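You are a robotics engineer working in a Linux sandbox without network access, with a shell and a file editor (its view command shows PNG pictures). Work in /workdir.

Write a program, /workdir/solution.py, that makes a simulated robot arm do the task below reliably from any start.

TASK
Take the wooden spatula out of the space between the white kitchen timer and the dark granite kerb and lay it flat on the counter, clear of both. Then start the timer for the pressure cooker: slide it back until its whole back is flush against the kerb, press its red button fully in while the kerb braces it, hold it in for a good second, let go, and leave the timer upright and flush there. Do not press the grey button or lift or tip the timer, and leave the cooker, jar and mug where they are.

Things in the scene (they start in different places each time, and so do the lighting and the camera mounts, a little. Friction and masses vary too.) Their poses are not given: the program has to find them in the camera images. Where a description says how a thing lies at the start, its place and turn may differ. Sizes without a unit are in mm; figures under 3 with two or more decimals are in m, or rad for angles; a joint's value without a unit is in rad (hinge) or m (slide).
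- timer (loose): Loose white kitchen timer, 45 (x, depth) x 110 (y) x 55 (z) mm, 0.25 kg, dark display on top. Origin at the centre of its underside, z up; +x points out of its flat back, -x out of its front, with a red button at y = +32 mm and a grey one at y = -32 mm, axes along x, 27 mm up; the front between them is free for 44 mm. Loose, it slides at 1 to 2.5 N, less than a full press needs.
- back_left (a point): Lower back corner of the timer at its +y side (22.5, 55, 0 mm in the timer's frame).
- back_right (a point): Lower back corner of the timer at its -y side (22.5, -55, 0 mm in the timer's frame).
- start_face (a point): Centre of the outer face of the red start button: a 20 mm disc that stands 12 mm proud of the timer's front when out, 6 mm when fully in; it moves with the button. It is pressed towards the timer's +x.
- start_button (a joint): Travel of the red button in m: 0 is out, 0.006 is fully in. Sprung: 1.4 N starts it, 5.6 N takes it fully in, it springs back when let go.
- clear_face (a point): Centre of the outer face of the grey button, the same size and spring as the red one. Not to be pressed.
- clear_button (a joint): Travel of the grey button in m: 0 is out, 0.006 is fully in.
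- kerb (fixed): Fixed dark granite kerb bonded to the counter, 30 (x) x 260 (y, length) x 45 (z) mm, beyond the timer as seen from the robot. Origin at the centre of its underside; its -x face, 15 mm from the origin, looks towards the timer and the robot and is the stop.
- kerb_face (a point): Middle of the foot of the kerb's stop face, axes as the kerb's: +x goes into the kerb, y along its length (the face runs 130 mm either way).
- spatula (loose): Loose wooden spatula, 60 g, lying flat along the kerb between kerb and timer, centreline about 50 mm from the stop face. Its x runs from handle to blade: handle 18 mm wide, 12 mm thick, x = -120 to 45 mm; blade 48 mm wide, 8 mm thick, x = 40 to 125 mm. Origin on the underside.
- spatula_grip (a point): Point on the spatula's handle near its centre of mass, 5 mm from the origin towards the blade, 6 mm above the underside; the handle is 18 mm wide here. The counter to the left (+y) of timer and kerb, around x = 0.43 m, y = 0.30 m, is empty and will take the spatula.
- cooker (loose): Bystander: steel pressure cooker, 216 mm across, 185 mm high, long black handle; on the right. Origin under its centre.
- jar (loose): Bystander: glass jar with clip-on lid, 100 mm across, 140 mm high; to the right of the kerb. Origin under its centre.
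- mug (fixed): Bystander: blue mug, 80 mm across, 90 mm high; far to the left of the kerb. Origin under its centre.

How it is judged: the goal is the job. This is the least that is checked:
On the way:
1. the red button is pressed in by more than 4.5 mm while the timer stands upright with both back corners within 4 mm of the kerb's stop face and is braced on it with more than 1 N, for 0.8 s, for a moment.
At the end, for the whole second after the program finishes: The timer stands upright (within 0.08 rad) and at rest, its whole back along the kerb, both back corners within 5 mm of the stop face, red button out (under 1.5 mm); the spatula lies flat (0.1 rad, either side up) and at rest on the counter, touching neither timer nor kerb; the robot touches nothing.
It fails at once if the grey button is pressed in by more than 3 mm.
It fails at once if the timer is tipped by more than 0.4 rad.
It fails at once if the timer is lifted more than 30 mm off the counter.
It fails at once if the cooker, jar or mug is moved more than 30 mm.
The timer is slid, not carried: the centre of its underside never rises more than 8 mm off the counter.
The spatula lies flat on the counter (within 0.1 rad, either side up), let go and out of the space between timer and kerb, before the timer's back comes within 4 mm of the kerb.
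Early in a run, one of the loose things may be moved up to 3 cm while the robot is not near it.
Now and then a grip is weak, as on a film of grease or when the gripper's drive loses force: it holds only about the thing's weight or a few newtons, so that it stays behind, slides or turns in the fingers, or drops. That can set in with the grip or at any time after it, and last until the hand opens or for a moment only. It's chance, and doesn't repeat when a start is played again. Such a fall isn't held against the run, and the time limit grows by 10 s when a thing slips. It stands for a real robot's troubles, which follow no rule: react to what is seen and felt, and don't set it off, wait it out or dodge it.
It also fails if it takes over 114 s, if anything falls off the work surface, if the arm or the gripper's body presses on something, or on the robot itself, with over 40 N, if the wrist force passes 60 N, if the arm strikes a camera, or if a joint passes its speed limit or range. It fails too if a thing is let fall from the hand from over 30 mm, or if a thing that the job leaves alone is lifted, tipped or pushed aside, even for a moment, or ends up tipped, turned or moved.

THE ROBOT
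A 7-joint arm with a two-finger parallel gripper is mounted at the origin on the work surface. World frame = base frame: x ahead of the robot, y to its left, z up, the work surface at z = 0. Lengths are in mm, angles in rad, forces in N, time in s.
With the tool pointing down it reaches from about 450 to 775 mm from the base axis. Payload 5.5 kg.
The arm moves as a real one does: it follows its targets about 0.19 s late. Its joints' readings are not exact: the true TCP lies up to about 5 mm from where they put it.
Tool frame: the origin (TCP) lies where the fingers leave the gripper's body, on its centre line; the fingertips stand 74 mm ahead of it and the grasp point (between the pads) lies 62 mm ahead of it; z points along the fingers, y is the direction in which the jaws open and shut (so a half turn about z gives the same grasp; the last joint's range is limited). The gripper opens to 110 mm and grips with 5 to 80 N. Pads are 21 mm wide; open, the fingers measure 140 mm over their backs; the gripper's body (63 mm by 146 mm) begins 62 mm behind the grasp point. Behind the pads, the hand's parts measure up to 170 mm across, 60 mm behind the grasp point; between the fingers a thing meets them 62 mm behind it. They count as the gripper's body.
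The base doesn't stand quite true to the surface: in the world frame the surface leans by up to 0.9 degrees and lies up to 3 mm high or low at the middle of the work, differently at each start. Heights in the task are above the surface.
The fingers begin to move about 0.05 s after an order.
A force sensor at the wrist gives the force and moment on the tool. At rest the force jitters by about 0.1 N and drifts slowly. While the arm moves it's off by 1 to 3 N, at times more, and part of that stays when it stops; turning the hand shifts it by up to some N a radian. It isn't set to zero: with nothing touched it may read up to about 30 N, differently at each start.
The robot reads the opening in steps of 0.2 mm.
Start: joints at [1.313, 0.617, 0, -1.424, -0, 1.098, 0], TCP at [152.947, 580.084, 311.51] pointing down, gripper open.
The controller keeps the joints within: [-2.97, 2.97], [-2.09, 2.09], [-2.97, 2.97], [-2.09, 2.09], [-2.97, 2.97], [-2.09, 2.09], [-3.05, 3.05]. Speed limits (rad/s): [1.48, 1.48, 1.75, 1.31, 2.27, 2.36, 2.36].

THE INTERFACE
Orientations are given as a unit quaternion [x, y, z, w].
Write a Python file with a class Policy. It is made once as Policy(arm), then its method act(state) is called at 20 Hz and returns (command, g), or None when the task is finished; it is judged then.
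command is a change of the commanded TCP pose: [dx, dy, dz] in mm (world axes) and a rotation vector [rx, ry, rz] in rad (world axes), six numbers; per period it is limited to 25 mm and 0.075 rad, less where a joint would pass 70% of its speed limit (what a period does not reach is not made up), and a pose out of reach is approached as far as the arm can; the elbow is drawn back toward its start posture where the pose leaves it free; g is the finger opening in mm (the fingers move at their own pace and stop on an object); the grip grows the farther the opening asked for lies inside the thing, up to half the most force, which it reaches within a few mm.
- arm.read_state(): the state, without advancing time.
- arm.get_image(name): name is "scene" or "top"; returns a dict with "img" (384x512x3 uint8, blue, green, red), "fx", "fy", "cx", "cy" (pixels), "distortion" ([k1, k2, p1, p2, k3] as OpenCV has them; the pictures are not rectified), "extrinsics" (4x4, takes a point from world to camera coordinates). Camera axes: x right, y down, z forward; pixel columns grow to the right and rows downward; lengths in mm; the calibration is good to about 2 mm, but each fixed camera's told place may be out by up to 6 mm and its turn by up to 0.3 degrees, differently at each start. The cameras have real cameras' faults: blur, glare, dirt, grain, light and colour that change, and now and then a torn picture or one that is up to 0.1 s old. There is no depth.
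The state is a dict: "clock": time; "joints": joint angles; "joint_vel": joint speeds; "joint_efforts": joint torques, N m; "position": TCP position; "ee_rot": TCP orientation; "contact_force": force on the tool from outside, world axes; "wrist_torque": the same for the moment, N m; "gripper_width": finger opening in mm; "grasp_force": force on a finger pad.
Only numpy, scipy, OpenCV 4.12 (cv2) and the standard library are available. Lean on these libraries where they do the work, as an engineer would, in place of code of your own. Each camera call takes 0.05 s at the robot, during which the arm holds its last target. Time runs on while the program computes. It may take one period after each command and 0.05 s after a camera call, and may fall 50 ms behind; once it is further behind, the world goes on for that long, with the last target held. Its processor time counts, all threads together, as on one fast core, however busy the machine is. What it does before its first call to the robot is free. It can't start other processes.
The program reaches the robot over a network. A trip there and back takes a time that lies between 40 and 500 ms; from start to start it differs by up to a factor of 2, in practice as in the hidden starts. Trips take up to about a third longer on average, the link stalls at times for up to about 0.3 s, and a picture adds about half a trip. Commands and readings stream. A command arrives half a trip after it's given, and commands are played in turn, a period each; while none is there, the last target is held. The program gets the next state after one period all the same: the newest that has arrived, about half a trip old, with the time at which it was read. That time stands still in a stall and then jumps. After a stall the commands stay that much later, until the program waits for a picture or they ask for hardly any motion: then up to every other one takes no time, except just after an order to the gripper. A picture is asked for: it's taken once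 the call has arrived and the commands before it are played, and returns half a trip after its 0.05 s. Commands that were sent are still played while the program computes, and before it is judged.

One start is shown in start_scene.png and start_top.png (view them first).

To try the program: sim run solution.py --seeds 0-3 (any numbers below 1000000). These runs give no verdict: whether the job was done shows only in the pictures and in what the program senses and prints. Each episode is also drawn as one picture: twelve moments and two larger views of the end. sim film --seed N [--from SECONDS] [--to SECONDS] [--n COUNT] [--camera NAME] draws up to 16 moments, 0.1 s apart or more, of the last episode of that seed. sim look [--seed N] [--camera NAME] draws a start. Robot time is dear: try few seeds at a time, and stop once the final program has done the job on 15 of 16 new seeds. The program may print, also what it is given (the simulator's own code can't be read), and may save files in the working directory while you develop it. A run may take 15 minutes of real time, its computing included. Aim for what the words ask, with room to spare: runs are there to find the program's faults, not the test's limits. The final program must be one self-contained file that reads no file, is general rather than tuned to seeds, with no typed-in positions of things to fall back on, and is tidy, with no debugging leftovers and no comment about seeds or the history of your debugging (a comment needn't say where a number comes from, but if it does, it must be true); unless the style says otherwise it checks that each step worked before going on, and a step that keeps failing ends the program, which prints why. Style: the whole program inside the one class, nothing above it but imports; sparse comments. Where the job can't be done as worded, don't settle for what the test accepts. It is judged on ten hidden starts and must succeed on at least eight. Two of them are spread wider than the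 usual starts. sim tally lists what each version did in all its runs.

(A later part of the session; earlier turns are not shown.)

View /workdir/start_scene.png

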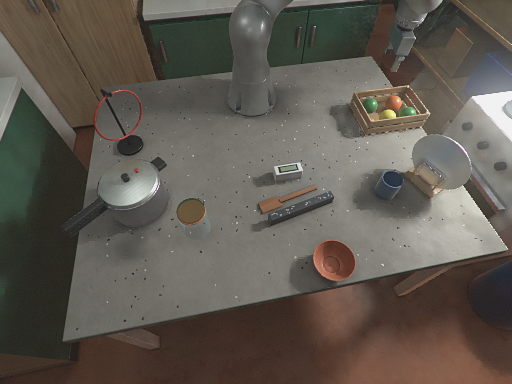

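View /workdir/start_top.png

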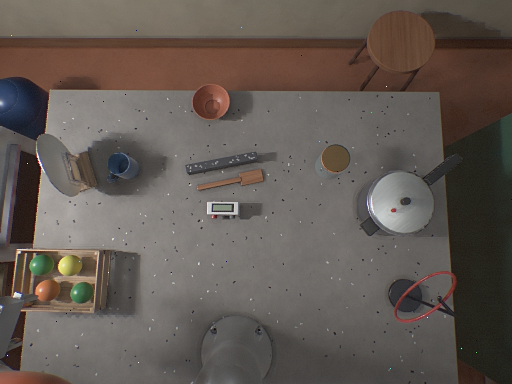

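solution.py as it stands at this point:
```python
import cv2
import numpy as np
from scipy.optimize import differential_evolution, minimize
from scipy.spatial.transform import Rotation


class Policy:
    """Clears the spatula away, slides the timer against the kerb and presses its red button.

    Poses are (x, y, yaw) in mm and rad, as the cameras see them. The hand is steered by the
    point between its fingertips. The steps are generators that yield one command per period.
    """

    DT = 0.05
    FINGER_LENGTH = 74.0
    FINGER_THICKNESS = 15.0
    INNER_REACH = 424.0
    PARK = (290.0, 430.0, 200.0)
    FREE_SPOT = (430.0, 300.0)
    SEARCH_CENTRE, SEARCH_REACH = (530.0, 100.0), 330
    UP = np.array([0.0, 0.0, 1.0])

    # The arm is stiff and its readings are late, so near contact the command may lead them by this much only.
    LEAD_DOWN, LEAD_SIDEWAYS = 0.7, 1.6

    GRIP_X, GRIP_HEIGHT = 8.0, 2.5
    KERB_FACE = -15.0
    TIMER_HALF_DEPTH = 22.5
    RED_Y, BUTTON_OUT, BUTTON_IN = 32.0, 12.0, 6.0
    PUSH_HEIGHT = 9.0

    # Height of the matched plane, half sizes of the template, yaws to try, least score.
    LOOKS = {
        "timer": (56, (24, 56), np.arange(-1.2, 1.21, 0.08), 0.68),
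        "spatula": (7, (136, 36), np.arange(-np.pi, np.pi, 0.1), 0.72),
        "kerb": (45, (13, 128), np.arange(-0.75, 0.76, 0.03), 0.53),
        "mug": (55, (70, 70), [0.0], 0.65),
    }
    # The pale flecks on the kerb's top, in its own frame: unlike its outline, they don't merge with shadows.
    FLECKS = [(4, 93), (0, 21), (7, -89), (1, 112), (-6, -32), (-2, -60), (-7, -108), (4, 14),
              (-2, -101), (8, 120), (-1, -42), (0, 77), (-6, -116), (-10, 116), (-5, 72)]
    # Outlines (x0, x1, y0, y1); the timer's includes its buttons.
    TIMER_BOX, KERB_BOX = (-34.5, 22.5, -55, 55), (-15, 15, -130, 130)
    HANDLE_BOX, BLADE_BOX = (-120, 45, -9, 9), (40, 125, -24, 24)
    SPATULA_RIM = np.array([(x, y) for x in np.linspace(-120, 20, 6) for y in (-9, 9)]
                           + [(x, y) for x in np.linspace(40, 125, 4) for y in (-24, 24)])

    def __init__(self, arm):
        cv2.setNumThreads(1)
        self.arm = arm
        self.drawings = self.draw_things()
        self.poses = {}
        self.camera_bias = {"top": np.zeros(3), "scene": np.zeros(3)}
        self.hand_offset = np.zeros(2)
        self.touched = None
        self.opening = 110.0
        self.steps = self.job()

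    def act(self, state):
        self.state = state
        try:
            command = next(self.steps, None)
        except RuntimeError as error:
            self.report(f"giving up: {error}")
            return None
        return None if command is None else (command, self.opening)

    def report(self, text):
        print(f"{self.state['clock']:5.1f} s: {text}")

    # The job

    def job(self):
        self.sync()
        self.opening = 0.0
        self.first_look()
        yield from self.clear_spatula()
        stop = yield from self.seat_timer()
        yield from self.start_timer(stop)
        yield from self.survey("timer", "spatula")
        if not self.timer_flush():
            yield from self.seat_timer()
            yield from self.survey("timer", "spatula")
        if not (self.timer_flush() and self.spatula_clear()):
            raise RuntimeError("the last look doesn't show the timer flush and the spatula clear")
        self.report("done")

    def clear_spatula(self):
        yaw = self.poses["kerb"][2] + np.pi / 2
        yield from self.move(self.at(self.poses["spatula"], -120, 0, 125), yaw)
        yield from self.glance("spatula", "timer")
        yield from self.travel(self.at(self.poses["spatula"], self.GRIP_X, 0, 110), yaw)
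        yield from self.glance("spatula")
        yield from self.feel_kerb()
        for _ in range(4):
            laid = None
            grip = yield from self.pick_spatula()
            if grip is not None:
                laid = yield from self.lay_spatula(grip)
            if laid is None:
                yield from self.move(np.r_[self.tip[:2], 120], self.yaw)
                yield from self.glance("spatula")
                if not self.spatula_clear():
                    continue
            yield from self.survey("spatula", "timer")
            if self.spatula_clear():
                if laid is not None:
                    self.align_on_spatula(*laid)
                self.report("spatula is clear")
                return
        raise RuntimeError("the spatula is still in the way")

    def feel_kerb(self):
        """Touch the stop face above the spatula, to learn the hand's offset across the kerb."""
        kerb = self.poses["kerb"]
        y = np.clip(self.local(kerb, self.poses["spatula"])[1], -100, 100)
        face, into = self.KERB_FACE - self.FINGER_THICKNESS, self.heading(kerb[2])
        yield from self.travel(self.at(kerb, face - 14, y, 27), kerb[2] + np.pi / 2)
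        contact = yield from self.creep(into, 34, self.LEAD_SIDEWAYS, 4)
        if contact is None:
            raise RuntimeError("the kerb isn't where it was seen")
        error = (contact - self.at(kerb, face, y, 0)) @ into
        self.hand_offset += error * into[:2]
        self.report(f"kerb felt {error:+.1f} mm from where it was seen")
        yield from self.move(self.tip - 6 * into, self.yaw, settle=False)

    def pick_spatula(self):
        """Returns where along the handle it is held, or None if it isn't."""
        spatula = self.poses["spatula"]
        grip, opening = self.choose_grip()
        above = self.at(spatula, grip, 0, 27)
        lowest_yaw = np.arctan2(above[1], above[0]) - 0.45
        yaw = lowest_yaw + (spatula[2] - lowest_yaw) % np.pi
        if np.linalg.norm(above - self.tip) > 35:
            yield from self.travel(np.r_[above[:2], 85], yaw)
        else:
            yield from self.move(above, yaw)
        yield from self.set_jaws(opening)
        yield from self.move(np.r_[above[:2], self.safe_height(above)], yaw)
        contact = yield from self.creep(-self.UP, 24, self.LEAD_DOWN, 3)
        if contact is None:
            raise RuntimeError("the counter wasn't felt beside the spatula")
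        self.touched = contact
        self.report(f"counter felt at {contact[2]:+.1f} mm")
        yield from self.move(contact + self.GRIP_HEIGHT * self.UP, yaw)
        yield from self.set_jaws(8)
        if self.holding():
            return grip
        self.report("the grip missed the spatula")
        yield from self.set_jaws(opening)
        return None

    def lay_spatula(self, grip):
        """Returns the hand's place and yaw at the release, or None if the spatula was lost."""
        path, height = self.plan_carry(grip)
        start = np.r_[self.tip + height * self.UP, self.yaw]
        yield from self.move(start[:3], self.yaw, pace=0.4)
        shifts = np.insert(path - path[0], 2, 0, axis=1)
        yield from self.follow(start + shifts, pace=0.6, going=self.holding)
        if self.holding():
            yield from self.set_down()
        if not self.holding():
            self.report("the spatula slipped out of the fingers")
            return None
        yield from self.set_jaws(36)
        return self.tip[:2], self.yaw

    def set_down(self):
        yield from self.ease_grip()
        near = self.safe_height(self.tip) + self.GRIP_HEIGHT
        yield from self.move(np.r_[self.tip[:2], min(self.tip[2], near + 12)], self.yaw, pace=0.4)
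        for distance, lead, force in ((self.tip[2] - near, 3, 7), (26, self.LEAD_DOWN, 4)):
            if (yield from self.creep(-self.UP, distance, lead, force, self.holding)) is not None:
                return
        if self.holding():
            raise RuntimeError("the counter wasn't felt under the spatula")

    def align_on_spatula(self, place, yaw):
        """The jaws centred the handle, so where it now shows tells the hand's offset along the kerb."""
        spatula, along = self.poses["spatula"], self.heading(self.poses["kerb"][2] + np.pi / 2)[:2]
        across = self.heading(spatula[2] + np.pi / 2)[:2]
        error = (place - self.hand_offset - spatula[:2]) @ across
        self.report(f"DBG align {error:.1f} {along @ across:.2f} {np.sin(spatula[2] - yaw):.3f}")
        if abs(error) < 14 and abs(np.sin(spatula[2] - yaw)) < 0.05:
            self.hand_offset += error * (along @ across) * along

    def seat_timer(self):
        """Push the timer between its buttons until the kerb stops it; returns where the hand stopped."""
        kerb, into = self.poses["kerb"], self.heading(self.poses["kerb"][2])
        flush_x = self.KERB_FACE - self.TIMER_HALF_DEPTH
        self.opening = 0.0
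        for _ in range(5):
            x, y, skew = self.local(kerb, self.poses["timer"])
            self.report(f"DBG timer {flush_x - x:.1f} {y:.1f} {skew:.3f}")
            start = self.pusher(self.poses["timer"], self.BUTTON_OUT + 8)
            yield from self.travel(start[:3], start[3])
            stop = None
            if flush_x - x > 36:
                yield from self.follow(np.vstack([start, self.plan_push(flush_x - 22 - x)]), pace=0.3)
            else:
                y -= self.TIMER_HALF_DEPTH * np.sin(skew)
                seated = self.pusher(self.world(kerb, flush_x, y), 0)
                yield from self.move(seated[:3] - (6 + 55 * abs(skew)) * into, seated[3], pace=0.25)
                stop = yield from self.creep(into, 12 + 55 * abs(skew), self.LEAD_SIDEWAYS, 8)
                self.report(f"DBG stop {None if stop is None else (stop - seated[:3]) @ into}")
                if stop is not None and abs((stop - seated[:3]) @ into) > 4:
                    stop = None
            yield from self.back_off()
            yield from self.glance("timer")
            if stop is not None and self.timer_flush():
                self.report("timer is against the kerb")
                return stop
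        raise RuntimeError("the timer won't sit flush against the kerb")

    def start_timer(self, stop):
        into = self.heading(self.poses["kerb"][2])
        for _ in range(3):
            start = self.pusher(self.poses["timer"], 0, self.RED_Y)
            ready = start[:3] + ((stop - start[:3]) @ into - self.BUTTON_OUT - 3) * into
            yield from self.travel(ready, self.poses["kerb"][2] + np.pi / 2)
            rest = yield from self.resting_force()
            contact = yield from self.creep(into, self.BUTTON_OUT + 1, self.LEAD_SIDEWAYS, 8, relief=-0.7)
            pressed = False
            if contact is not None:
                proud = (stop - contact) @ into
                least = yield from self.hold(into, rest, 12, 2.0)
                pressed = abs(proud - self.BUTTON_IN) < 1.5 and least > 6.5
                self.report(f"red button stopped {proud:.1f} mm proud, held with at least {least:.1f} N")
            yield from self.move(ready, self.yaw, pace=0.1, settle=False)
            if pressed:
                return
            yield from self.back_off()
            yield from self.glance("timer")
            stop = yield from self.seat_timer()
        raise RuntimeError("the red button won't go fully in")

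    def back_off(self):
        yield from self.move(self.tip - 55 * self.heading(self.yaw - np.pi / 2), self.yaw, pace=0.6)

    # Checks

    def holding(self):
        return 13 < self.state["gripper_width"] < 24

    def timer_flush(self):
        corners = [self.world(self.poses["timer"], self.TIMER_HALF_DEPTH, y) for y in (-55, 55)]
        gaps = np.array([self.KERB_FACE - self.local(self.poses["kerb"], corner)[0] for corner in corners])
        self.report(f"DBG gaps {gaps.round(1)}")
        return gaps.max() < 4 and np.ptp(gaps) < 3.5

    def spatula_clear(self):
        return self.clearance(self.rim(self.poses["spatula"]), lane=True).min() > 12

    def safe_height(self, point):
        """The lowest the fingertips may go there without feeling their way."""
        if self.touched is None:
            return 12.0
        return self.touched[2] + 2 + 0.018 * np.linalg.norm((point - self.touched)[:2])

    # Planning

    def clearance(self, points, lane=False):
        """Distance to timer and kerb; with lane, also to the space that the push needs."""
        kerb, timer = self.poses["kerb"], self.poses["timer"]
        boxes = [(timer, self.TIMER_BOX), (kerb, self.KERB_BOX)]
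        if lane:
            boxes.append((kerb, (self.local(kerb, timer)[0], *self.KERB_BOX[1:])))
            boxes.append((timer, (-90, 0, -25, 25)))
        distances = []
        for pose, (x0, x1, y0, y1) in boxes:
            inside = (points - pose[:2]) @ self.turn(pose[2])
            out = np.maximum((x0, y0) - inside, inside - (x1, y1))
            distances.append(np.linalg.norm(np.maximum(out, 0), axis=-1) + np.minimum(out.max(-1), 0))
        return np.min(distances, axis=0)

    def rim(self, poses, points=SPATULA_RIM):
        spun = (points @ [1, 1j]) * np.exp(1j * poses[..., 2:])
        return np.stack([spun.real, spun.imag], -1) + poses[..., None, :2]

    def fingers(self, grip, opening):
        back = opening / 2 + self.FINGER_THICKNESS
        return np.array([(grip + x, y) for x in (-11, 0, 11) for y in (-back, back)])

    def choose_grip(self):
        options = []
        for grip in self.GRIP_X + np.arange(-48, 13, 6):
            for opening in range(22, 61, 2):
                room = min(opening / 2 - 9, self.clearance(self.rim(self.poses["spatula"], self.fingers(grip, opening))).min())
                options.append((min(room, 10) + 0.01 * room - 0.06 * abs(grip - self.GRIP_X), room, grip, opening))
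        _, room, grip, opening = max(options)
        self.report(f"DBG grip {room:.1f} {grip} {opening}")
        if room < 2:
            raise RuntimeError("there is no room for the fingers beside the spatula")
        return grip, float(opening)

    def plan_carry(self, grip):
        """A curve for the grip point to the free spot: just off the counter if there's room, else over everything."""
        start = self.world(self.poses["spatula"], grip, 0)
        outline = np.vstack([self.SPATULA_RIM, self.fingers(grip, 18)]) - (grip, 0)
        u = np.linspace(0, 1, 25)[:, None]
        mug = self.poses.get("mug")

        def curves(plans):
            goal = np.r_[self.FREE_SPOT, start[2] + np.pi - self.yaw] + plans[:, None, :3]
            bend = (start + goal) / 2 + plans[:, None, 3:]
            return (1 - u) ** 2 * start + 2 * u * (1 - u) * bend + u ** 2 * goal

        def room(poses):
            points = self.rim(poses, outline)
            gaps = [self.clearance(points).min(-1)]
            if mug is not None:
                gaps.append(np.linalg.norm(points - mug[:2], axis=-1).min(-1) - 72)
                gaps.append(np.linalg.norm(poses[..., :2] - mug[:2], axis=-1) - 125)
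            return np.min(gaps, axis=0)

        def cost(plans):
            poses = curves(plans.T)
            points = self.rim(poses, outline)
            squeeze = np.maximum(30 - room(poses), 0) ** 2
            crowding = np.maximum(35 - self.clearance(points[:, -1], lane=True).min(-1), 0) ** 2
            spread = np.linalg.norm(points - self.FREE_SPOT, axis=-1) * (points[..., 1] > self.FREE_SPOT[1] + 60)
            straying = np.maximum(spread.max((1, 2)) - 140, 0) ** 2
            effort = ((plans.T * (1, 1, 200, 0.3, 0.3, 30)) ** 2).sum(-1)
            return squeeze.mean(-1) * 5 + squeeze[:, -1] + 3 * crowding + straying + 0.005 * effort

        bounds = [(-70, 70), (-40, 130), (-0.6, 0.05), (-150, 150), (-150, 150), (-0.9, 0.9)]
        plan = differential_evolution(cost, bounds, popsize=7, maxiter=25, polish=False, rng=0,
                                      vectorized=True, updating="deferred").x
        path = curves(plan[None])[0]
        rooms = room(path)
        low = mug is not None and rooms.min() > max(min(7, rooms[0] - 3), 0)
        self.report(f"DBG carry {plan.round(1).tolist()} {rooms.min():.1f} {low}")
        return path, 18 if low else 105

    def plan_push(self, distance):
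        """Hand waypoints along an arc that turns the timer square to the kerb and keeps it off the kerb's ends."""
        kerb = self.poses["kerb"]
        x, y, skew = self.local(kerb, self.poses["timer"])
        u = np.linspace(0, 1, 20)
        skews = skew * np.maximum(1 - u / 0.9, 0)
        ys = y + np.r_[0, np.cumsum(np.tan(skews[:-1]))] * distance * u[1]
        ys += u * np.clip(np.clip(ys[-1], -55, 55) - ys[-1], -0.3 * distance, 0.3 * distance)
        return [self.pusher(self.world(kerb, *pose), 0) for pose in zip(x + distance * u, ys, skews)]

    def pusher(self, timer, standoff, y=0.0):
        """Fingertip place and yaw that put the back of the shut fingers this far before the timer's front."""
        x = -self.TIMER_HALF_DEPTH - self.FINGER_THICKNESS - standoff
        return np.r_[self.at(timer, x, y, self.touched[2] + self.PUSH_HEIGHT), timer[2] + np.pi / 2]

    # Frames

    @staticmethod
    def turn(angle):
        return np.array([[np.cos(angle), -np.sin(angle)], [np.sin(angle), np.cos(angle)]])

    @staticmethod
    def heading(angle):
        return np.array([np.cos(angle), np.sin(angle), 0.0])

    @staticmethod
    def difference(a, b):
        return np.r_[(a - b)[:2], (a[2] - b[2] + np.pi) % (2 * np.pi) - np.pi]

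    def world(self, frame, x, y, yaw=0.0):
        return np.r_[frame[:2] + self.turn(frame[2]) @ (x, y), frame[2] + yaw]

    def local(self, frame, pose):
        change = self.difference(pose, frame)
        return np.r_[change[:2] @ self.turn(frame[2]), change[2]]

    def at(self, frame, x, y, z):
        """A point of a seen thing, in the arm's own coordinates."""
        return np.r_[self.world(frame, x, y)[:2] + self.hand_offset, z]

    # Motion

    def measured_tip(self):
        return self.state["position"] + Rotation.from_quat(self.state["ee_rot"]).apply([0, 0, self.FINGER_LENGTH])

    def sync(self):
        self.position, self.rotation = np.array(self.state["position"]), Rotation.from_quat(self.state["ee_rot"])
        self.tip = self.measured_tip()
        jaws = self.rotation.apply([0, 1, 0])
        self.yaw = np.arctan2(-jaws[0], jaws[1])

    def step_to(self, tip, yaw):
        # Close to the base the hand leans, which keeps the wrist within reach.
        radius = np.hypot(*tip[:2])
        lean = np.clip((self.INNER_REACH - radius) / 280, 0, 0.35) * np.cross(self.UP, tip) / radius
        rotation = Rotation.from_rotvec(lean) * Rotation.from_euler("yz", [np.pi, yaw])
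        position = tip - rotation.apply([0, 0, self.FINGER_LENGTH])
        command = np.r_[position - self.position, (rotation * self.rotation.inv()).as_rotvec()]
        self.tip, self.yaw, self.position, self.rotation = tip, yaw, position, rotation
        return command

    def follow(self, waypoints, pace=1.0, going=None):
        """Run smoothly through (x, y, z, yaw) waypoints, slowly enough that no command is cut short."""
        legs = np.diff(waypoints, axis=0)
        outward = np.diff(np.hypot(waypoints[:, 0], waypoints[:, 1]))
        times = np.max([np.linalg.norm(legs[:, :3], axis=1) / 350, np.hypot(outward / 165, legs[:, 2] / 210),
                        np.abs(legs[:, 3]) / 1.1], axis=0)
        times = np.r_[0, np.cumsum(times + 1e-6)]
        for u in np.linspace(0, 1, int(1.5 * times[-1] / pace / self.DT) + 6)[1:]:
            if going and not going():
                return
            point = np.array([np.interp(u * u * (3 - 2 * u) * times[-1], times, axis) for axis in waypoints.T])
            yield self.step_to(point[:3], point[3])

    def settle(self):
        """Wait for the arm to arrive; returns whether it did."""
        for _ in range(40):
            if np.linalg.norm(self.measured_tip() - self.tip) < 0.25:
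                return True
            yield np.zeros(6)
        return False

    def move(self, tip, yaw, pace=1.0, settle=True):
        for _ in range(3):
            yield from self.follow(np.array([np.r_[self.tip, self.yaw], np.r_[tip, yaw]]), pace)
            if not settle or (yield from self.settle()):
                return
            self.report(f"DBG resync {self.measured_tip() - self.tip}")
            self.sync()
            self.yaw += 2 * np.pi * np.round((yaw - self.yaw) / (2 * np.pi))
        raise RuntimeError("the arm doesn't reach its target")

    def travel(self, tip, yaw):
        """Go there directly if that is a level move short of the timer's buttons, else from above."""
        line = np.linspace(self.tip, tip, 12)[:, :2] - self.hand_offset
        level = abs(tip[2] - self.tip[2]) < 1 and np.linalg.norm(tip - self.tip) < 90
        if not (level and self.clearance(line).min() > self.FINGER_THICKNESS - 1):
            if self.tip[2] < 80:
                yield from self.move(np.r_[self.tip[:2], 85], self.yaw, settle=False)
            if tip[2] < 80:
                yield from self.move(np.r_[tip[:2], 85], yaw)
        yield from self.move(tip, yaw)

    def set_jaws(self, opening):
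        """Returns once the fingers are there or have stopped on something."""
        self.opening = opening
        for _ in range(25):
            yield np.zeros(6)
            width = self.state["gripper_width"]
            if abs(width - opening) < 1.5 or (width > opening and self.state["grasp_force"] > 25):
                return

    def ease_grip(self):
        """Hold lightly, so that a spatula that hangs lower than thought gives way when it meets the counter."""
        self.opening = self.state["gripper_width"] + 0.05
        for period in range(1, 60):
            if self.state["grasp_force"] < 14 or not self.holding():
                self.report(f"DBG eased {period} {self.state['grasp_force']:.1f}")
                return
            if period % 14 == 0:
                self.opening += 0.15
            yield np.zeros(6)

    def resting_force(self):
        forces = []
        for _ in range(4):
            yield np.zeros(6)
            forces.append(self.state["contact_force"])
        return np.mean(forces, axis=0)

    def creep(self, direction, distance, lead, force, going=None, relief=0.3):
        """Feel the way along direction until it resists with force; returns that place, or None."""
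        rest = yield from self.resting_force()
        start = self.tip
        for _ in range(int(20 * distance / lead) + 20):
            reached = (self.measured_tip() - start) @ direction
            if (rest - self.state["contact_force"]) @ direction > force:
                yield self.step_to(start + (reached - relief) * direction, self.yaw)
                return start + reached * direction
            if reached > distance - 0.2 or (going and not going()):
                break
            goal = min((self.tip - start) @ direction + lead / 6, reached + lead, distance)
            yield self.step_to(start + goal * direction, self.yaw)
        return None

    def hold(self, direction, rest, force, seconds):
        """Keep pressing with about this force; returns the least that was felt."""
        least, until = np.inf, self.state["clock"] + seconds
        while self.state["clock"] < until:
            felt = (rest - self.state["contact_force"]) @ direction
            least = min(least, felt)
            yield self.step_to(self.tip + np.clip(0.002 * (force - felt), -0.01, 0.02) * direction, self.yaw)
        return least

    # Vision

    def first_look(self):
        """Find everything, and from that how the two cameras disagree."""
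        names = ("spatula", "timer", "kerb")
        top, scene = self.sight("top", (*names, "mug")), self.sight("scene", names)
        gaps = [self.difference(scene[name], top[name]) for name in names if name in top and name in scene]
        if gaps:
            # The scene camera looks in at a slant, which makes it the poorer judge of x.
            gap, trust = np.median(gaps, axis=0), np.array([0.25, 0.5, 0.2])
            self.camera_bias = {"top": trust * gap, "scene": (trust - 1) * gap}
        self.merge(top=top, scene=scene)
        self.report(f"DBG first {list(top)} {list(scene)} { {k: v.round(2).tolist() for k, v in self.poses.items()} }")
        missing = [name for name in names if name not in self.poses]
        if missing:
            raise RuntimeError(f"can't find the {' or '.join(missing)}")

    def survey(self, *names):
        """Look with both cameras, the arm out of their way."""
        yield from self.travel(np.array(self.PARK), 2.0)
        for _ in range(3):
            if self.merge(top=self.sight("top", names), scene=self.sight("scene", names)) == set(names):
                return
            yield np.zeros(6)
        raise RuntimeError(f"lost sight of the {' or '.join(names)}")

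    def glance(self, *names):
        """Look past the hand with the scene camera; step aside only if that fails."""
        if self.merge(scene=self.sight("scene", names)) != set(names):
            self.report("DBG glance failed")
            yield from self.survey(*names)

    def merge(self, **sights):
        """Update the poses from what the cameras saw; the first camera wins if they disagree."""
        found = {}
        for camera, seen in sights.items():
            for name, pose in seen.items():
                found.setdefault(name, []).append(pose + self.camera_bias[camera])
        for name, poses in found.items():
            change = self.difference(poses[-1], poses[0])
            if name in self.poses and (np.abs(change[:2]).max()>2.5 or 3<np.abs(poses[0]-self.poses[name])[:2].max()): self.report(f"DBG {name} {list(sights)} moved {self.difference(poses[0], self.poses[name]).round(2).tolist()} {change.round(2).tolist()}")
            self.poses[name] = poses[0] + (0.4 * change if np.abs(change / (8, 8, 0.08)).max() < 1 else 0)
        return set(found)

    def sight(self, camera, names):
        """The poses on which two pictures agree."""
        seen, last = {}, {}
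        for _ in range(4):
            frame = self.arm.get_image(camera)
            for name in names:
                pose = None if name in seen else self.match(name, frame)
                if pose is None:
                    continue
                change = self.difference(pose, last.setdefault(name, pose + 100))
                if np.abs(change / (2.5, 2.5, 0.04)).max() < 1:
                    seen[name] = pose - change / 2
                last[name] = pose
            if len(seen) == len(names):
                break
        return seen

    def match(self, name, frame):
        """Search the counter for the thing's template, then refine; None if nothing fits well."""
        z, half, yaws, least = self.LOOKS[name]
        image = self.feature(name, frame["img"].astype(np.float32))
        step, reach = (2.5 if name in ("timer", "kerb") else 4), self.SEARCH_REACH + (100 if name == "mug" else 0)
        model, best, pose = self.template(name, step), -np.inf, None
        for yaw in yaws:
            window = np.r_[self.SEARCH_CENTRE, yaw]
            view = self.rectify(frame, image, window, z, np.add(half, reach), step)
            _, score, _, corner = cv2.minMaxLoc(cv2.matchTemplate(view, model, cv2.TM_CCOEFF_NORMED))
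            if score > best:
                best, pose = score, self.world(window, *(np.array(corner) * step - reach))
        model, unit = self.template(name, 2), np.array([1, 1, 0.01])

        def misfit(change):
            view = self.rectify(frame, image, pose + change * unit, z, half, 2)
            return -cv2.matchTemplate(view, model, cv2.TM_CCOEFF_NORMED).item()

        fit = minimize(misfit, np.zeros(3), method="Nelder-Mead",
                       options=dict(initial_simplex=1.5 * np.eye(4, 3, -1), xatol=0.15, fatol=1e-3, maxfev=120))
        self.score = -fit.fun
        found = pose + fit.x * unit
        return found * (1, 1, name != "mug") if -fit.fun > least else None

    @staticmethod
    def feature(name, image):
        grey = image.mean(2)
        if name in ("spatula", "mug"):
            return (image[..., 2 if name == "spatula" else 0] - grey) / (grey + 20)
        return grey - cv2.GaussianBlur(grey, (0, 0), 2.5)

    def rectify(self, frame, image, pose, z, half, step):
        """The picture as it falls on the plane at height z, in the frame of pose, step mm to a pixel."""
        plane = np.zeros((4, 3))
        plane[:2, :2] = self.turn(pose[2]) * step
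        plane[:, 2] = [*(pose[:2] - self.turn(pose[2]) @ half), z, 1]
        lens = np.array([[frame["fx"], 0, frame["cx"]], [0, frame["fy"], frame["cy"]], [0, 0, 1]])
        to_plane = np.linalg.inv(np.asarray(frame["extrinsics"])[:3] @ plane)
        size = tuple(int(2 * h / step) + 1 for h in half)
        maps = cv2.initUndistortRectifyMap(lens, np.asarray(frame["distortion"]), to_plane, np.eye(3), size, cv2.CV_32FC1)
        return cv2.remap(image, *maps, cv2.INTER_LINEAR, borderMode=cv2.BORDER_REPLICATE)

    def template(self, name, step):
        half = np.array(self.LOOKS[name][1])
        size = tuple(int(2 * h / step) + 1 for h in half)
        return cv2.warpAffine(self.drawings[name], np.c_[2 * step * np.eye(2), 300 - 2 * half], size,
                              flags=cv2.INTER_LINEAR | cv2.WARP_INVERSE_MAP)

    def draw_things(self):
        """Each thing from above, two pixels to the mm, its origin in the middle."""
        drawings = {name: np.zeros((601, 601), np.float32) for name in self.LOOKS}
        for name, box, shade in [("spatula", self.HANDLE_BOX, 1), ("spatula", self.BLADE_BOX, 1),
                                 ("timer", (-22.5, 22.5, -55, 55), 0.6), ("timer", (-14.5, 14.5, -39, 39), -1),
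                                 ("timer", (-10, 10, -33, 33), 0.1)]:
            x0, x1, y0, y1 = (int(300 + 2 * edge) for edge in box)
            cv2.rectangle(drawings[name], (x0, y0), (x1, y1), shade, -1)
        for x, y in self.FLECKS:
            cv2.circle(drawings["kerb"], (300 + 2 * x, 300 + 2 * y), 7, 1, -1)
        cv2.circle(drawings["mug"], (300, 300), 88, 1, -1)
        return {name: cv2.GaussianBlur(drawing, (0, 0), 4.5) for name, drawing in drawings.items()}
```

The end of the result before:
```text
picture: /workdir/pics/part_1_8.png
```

```bash
cd /workdir; python3 - <<'E'
import re
s=open('solution.py').read()
def R(a,b):
    global s
    assert s.count(a)==1,a
    s=s.replace(a,b)
def cut(a,b):
    global s
    s=s[:s.index(a)]+s[s.index(b):]
cut("    def set_down(","    def align_on_spatula(")
cut("    def ease_grip(","    def resting_force(")
R("            yield from self.set_down()\n",'''            yield from self.move(np.r_[self.tip[:2], start[2] - height + self.LOW_CARRY], self.yaw, pace=0.4)
            contact = yield from self.creep(-self.UP, self.LOW_CARRY + 14, self.LEAD_LAYING, 6, self.holding)
            if contact is None and self.holding():
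                raise RuntimeError("the counter wasn't felt under the spatula")
''')
R("LEAD_DOWN, LEAD_SIDEWAYS = 0.7, 1.6","LEAD_DOWN, LEAD_LAYING, LEAD_SIDEWAYS = 0.7, 0.8, 1.6")
R("    KERB_FACE = -15.0\n","    LOW_CARRY, HIGH_CARRY = 16.0, 105.0\n    KERB_FACE = -15.0\n")
R("return path, 18 if low else 105","return path, self.LOW_CARRY if low else self.HIGH_CARRY")
R('''        yaw = self.poses["kerb"][2] + np.pi / 2
        yield from self.move(self.at(self.poses["spatula"], -120, 0, 125), yaw)
''','''        kerb = self.poses["kerb"]
        x, y, _ = self.local(kerb, self.poses["spatula"])
        beside, yaw = self.at(kerb, x, y + 120, 125), kerb[2] + np.pi / 2
        beside[:2] *= min(1, self.OUTER_REACH / np.hypot(*beside[:2]))
        # Things may be moved until the hand is near, so look again on the way in.
        yield from self.move(beside, yaw)
''')
R("    INNER_REACH = 424.0\n","    INNER_REACH, OUTER_REACH = 424.0, 720.0\n")
R("grip, opening = self.choose_grip()","grip, opening, room = self.choose_grip()")
R("return grip, float(opening)","return grip, float(opening), room")
R('''        yield from self.move(np.r_[above[:2], self.safe_height(above)], yaw)
        contact = yield from self.creep(-self.UP, 24,''','''        # In a tight gap a finger might land on the handle, so the feeling starts above that.
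        yield from self.move(np.r_[above[:2], self.safe_height(above) + (12 if room < 6 else 0)], yaw)
        contact = yield from self.creep(-self.UP, 36,''')
R("gaps.max() < 4 and","gaps.max() < 2.5 and")
R("@ into) > 4:","@ into) > 2.5:")
R("lane=True).min() > 12","lane=True).min() > 18")
R("        self.score = -fit.fun\n","")
R('''        found = pose + fit.x * unit
        return found * (1, 1, name != "mug") if -fit.fun > least else None''','''        if -fit.fun < least:
            return None
        return pose + fit.x * unit * (1, 1, len(yaws) > 1)''')
R('''                change = self.difference(pose, last.setdefault(name, pose + 100))
                if np.abs(change / (2.5, 2.5, 0.04)).max() < 1:
                    seen[name] = pose - change / 2
''','''                if name in last:
                    change = self.difference(pose, last[name])
                    if np.abs(change / (2.5, 2.5, 0.04)).max() < 1:
                        seen[name] = pose - change / 2
''')
R('''        """Go there directly if that is a level move short of the timer's buttons, else from above."""''','''        """Go there by way of a safe height, unless it is a short level move clear of timer and kerb."""''')
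R('''            yield from self.glance("spatula")
                if not''','''            yield from self.glance("spatula")
                if not''')
R('''            if stop is not None and self.timer_flush():
                self.report("timer is against the kerb")''','''            if stop is not None and self.timer_flush():
                self.report("timer is flush against the kerb")''')
open('dbg.py','w').write(s)
s=''.join(l for l in s.splitlines(True) if 'DBG' not in l)
open('solution.py','w').write(s)
E
python3 -m py_compile solution.py; awk 'length>125' solution.py; cat solution.py | sed -n 60,260p; sim run solution.py --seeds 100-103
```

```text
                room = min(opening / 2 - 9, self.clearance(self.rim(self.poses["spatula"], self.fingers(grip, opening))).min())
    def act(self, state):
        self.state = state
        try:
            command = next(self.steps, None)
        except RuntimeError as error:
            self.report(f"giving up: {error}")
            return None
        return None if command is None else (command, self.opening)

    def report(self, text):
        print(f"{self.state['clock']:5.1f} s: {text}")

    # The job

    def job(self):
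        self.sync()
        self.opening = 0.0
        self.first_look()
        yield from self.clear_spatula()
        stop = yield from self.seat_timer()
        yield from self.start_timer(stop)
        yield from self.survey("timer", "spatula")
        if not self.timer_flush():
            yield from self.seat_timer()
            yield from self.survey("timer", "spatula")
        if not (self.timer_flush() and self.spatula_clear()):
            raise RuntimeError("the last look doesn't show the timer flush and the spatula clear")
        self.report("done")

    def clear_spatula(self):
        kerb = self.poses["kerb"]
        x, y, _ = self.local(kerb, self.poses["spatula"])
        beside, yaw = self.at(kerb, x, y + 120, 125), kerb[2] + np.pi / 2
        beside[:2] *= min(1, self.OUTER_REACH / np.hypot(*beside[:2]))
        # Things may be moved until the hand is near, so look again on the way in.
        yield from self.move(beside, yaw)
        yield from self.glance("spatula", "timer")
        yield from self.travel(self.at(self.poses["spatula"], self.GRIP_X, 0, 110), yaw)
        yield from self.glance("spatula")
        yield from self.feel_kerb()
        for _ in range(4):
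            laid = None
            grip = yield from self.pick_spatula()
            if grip is not None:
                laid = yield from self.lay_spatula(grip)
            if laid is None:
                yield from self.move(np.r_[self.tip[:2], 120], self.yaw)
                yield from self.glance("spatula")
                if not self.spatula_clear():
                    continue
            yield from self.survey("spatula", "timer")
            if self.spatula_clear():
                if laid is not None:
                    self.align_on_spatula(*laid)
                self.report("spatula is clear")
                return
        raise RuntimeError("the spatula is still in the way")

    def feel_kerb(self):
        """Touch the stop face above the spatula, to learn the hand's offset across the kerb."""
        kerb = self.poses["kerb"]
        y = np.clip(self.local(kerb, self.poses["spatula"])[1], -100, 100)
        face, into = self.KERB_FACE - self.FINGER_THICKNESS, self.heading(kerb[2])
        yield from self.travel(self.at(kerb, face - 14, y, 27), kerb[2] + np.pi / 2)
        contact = yield from self.creep(into, 34, self.LEAD_SIDEWAYS, 4)
        if contact is None:
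            raise RuntimeError("the kerb isn't where it was seen")
        error = (contact - self.at(kerb, face, y, 0)) @ into
        self.hand_offset += error * into[:2]
        self.report(f"kerb felt {error:+.1f} mm from where it was seen")
        yield from self.move(self.tip - 6 * into, self.yaw, settle=False)

    def pick_spatula(self):
        """Returns where along the handle it is held, or None if it isn't."""
        spatula = self.poses["spatula"]
        grip, opening, room = self.choose_grip()
        above = self.at(spatula, grip, 0, 27)
        lowest_yaw = np.arctan2(above[1], above[0]) - 0.45
        yaw = lowest_yaw + (spatula[2] - lowest_yaw) % np.pi
        if np.linalg.norm(above - self.tip) > 35:
            yield from self.travel(np.r_[above[:2], 85], yaw)
        else:
            yield from self.move(above, yaw)
        yield from self.set_jaws(opening)
        # In a tight gap a finger might land on the handle, so the feeling starts above that.
        yield from self.move(np.r_[above[:2], self.safe_height(above) + (12 if room < 6 else 0)], yaw)
        contact = yield from self.creep(-self.UP, 36, self.LEAD_DOWN, 3)
        if contact is None:
            raise RuntimeError("the counter wasn't felt beside the spatula")
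        self.touched = contact
        self.report(f"counter felt at {contact[2]:+.1f} mm")
        yield from self.move(contact + self.GRIP_HEIGHT * self.UP, yaw)
        yield from self.set_jaws(8)
        if self.holding():
            return grip
        self.report("the grip missed the spatula")
        yield from self.set_jaws(opening)
        return None

    def lay_spatula(self, grip):
        """Returns the hand's place and yaw at the release, or None if the spatula was lost."""
        path, height = self.plan_carry(grip)
        start = np.r_[self.tip + height * self.UP, self.yaw]
        yield from self.move(start[:3], self.yaw, pace=0.4)
        shifts = np.insert(path - path[0], 2, 0, axis=1)
        yield from self.follow(start + shifts, pace=0.6, going=self.holding)
        if self.holding():
            yield from self.move(np.r_[self.tip[:2], start[2] - height + self.LOW_CARRY], self.yaw, pace=0.4)
            contact = yield from self.creep(-self.UP, self.LOW_CARRY + 14, self.LEAD_LAYING, 6, self.holding)
            if contact is None and self.holding():
                raise RuntimeError("the counter wasn't felt under the spatula")
        if not self.holding():
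            self.report("the spatula slipped out of the fingers")
            return None
        yield from self.set_jaws(36)
        return self.tip[:2], self.yaw

    def align_on_spatula(self, place, yaw):
        """The jaws centred the handle, so where it now shows tells the hand's offset along the kerb."""
        spatula, along = self.poses["spatula"], self.heading(self.poses["kerb"][2] + np.pi / 2)[:2]
        across = self.heading(spatula[2] + np.pi / 2)[:2]
        error = (place - self.hand_offset - spatula[:2]) @ across
        if abs(error) < 14 and abs(np.sin(spatula[2] - yaw)) < 0.05:
            self.hand_offset += error * (along @ across) * along

    def seat_timer(self):
        """Push the timer between its buttons until the kerb stops it; returns where the hand stopped."""
        kerb, into = self.poses["kerb"], self.heading(self.poses["kerb"][2])
        flush_x = self.KERB_FACE - self.TIMER_HALF_DEPTH
        self.opening = 0.0
        for _ in range(5):
            x, y, skew = self.local(kerb, self.poses["timer"])
            start = self.pusher(self.poses["timer"], self.BUTTON_OUT + 8)
            yield from self.travel(start[:3], start[3])
            stop = None
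            if flush_x - x > 36:
                yield from self.follow(np.vstack([start, self.plan_push(flush_x - 22 - x)]), pace=0.3)
            else:
                y -= self.TIMER_HALF_DEPTH * np.sin(skew)
                seated = self.pusher(self.world(kerb, flush_x, y), 0)
                yield from self.move(seated[:3] - (6 + 55 * abs(skew)) * into, seated[3], pace=0.25)
                stop = yield from self.creep(into, 12 + 55 * abs(skew), self.LEAD_SIDEWAYS, 8)
                if stop is not None and abs((stop - seated[:3]) @ into) > 2.5:
                    stop = None
            yield from self.back_off()
            yield from self.glance("timer")
            if stop is not None and self.timer_flush():
                self.report("timer is flush against the kerb")
                return stop
        raise RuntimeError("the timer won't sit flush against the kerb")

    def start_timer(self, stop):
        into = self.heading(self.poses["kerb"][2])
        for _ in range(3):
            start = self.pusher(self.poses["timer"], 0, self.RED_Y)
            ready = start[:3] + ((stop - start[:3]) @ into - self.BUTTON_OUT - 3) * into
            yield from self.travel(ready, self.poses["kerb"][2] + np.pi / 2)
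            rest = yield from self.resting_force()
            contact = yield from self.creep(into, self.BUTTON_OUT + 1, self.LEAD_SIDEWAYS, 8, relief=-0.7)
            pressed = False
            if contact is not None:
                proud = (stop - contact) @ into
                least = yield from self.hold(into, rest, 12, 2.0)
                pressed = abs(proud - self.BUTTON_IN) < 1.5 and least > 6.5
                self.report(f"red button stopped {proud:.1f} mm proud, held with at least {least:.1f} N")
            yield from self.move(ready, self.yaw, pace=0.1, settle=False)
            if pressed:
                return
            yield from self.back_off()
            yield from self.glance("timer")
            stop = yield from self.seat_timer()
        raise RuntimeError("the red button won't go fully in")

    def back_off(self):
        yield from self.move(self.tip - 55 * self.heading(self.yaw - np.pi / 2), self.yaw, pace=0.6)

    # Checks

    def holding(self):
        return 13 < self.state["gripper_width"] < 24

    def timer_flush(self):
        corners = [self.world(self.poses["timer"], self.TIMER_HALF_DEPTH, y) for y in (-55, 55)]
        gaps = np.array([self.KERB_FACE - self.local(self.poses["kerb"], corner)[0] for corner in corners])
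        return gaps.max() < 2.5 and np.ptp(gaps) < 3.5

    def spatula_clear(self):
        return self.clearance(self.rim(self.poses["spatula"]), lane=True).min() > 18

    def safe_height(self, point):
        """The lowest the fingertips may go there without feeling their way."""
        if self.touched is None:
            return 12.0
        return self.touched[2] + 2 + 0.018 * np.linalg.norm((point - self.touched)[:2])

    # Planning

    def clearance(self, points, lane=False):
        """Distance to timer and kerb; with lane, also to the space that the push needs."""
        kerb, timer = self.poses["kerb"], self.poses["timer"]
        boxes = [(timer, self.TIMER_BOX), (kerb, self.KERB_BOX)]
seed 100: ran (85.61 s, 1.99 s of it while the program computed)
  peaks (forces smoothed over 0.04 s; joint_speed as a share of its limit): {'wrist_N': 26.25, 'joint_speed': 0.47}
  printed:
     18.1 s: kerb felt +5.5 mm from where it was seen
     29.4 s: counter felt at +1.0 mm
     51.2 s: spatula is clear
     69.9 s: timer is flush against the kerb
     78.1 s: red button stopped 5.9 mm proud, held with at least 9.3 N
     82.2 s: done
seed 101: ran (89.96 s, 1.94 s of it while the program computed)
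  peaks (forces smoothed over 0.04 s; joint_speed as a share of its limit): {'wrist_N': 30.32, 'joint_speed': 0.49}
  printed:
     17.8 s: kerb felt +3.4 mm from where it was seen
     28.0 s: counter felt at +2.0 mm
     52.3 s: spatula is clear
     73.5 s: timer is flush against the kerb
     81.5 s: red button stopped 5.5 mm proud, held with at least 10.0 N
     86.5 s: done
seed 102: ran (78.66 s, 1.93 s of it while the program computed)
  peaks (forces smoothed over 0.04 s; joint_speed as a share of its limit): {'wrist_N': 29.05, 'joint_speed': 0.49}
  printed:
     15.8 s: kerb felt +1.8 mm from where it was seen
     25.7 s: counter felt at +1.6 mm
     44.5 s: spatula is clear
     63.4 s: timer is flush against the kerb
     70.9 s: red button stopped 5.8 mm proud, held with at least 9.7 N
     75.5 s: done
seed 103: ran (84.95 s, 2.02 s of it while the program computed)
  peaks (forces smoothed over 0.04 s; joint_speed as a share of its limit): {'wrist_N': 28.25, 'joint_speed': 0.52}
  printed:
     17.0 s: kerb felt +3.1 mm from where it was seen
     27.7 s: counter felt at +0.9 mm
     49.0 s: spatula is clear
     68.5 s: timer is flush against the kerb
     76.1 s: red button stopped 5.6 mm proud, held with at least 9.4 N
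     81.6 s: done
seed 100 drawn, picture: /workdir/pics/film_40_100.png
seed 101 drawn, picture: /workdir/pics/film_40_101.png
seed 102 drawn, picture: /workdir/pics/film_40_102.png
seed 103 drawn, picture: /workdir/pics/film_40_103.png
4 run
```

```bash
cd /workdir; python3 - <<'E'
for fn in('solution.py','dbg.py'):
    s=open(fn).read()
    def R(a,b):
        global s
        assert s.count(a)==1,a
        s=s.replace(a,b)
    R('''        self.state = state
        try:''','''        self.state = state
        if state["grasp_force"] > 0.02:
            self.last_gripped = state["clock"]
        try:''')
    R("        self.touched = None\n","        self.touched = None\n        self.last_gripped = -np.inf\n")
    R('''return 13 < self.state["gripper_width"] < 24''','''return 13 < self.state["gripper_width"] < 24 and self.state["clock"] - self.last_gripped < 0.6''')
    R('''                room = min(opening / 2 - 9, self.clearance(self.rim(self.poses["spatula"], self.fingers(grip, opening))).min())
''','''                backs = self.rim(self.poses["spatula"], self.fingers(grip, opening))
                room = min(opening / 2 - self.HANDLE_BOX[3], self.clearance(backs).min())
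''')
    open(fn,'w').write(s)
E
cp dbg.py t_c.py; cat >> t_c.py <<'E'

Base = Policy
class Policy(Base):
    n=0
    def plan_carry(self, grip):
        self.n+=1
        if self.n==1:
            a=self.world(self.poses['spatula'],grip,0); k=self.poses['kerb']
            d=-15-self.local(k,a)[0]-31
            return np.linspace(a,a+d*self.heading(k[2]),5),self.LOW_CARRY
        self.poses.pop('mug',None)
        return Base.plan_carry(self,grip)
    def seat_timer(self):
        raise RuntimeError('test over')
E
sim run t_c.py --seeds 11-12
```

```text
seed 11: ran (100.24 s, 1.77 s of it while the program computed)
  peaks (forces smoothed over 0.04 s; joint_speed as a share of its limit): {'wrist_N': 26.53, 'joint_speed': 0.49}
  printed:
      0.0 s: DBG first ['spatula', 'timer', 'kerb', 'mug'] ['spatula', 'timer', 'kerb'] {'spatula': [571.75, 67.04, -1.85], 'timer': [459.15, 119.26, -0.47], 'kerb': [629.47, 42.74, -0.28], 'mug': [650.94, 326.51, 0.0]}
     19.8 s: kerb felt +9.7 mm from where it was seen
     20.1 s: DBG grip 11.5 8.0 42
     32.6 s: counter felt at -0.8 mm
     50.9 s: DBG spatula ['top', 'scene'] moved [16.89, -4.99, 0.0] [-2.46, 0.64, -0.02]
     50.9 s: DBG grip 3.0 8.0 24
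     69.9 s: counter felt at -0.7 mm
     71.0 s: DBG carry [23.8, 32.3, -0.0, 38.2, 133.3, -0.8] 6.9 False
     96.8 s: DBG spatula ['top', 'scene'] moved [-146.79, 260.76, 1.82] [0.27, -1.18, -0.0]
     96.8 s: DBG align 9.1 0.97 -0.000
     96.8 s: spatula is clear
     96.8 s: giving up: test over
seed 12: ran (79.0 s, 1.84 s of it while the program computed)
  peaks (forces smoothed over 0.04 s; joint_speed as a share of its limit): {'wrist_N': 26.79, 'joint_speed': 0.5}
  printed:
      0.0 s: DBG first ['spatula', 'timer', 'kerb', 'mug'] ['spatula', 'timer', 'kerb'] {'spatula': [620.52, 95.12, -1.76], 'timer': [499.67, 80.38, -0.39], 'kerb': [677.61, 61.14, -0.2], 'mug': [678.14, 417.84, -0.0]}
     14.4 s: kerb felt +2.1 mm from where it was seen
     14.7 s: DBG grip 11.4 8.0 42
     22.1 s: counter felt at +3.7 mm
     37.3 s: DBG spatula ['top', 'scene'] moved [17.05, -3.89, -0.0] [-3.22, 1.01, -0.02]
     37.3 s: DBG timer ['top', 'scene'] moved [-2.23, 0.11, -0.0] [2.53, -0.17, -0.0]
     37.3 s: DBG grip 3.4 8.0 26
     51.6 s: counter felt at +3.8 mm
     52.5 s: DBG carry [17.6, 5.3, -0.0, 11.9, 149.7, -0.5] 7.4 False
     76.3 s: DBG spatula ['top', 'scene'] moved [-194.63, 211.64, 1.77] [3.54, -2.17, 0.0]
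     76.3 s: DBG align 2.8 0.98 -0.012
     76.3 s: spatula is clear
     76.3 s: giving up: test over
seed 11 drawn, picture: /workdir/pics/film_42_11.png
seed 12 drawn, picture: /workdir/pics/film_42_12.png
2 run
```

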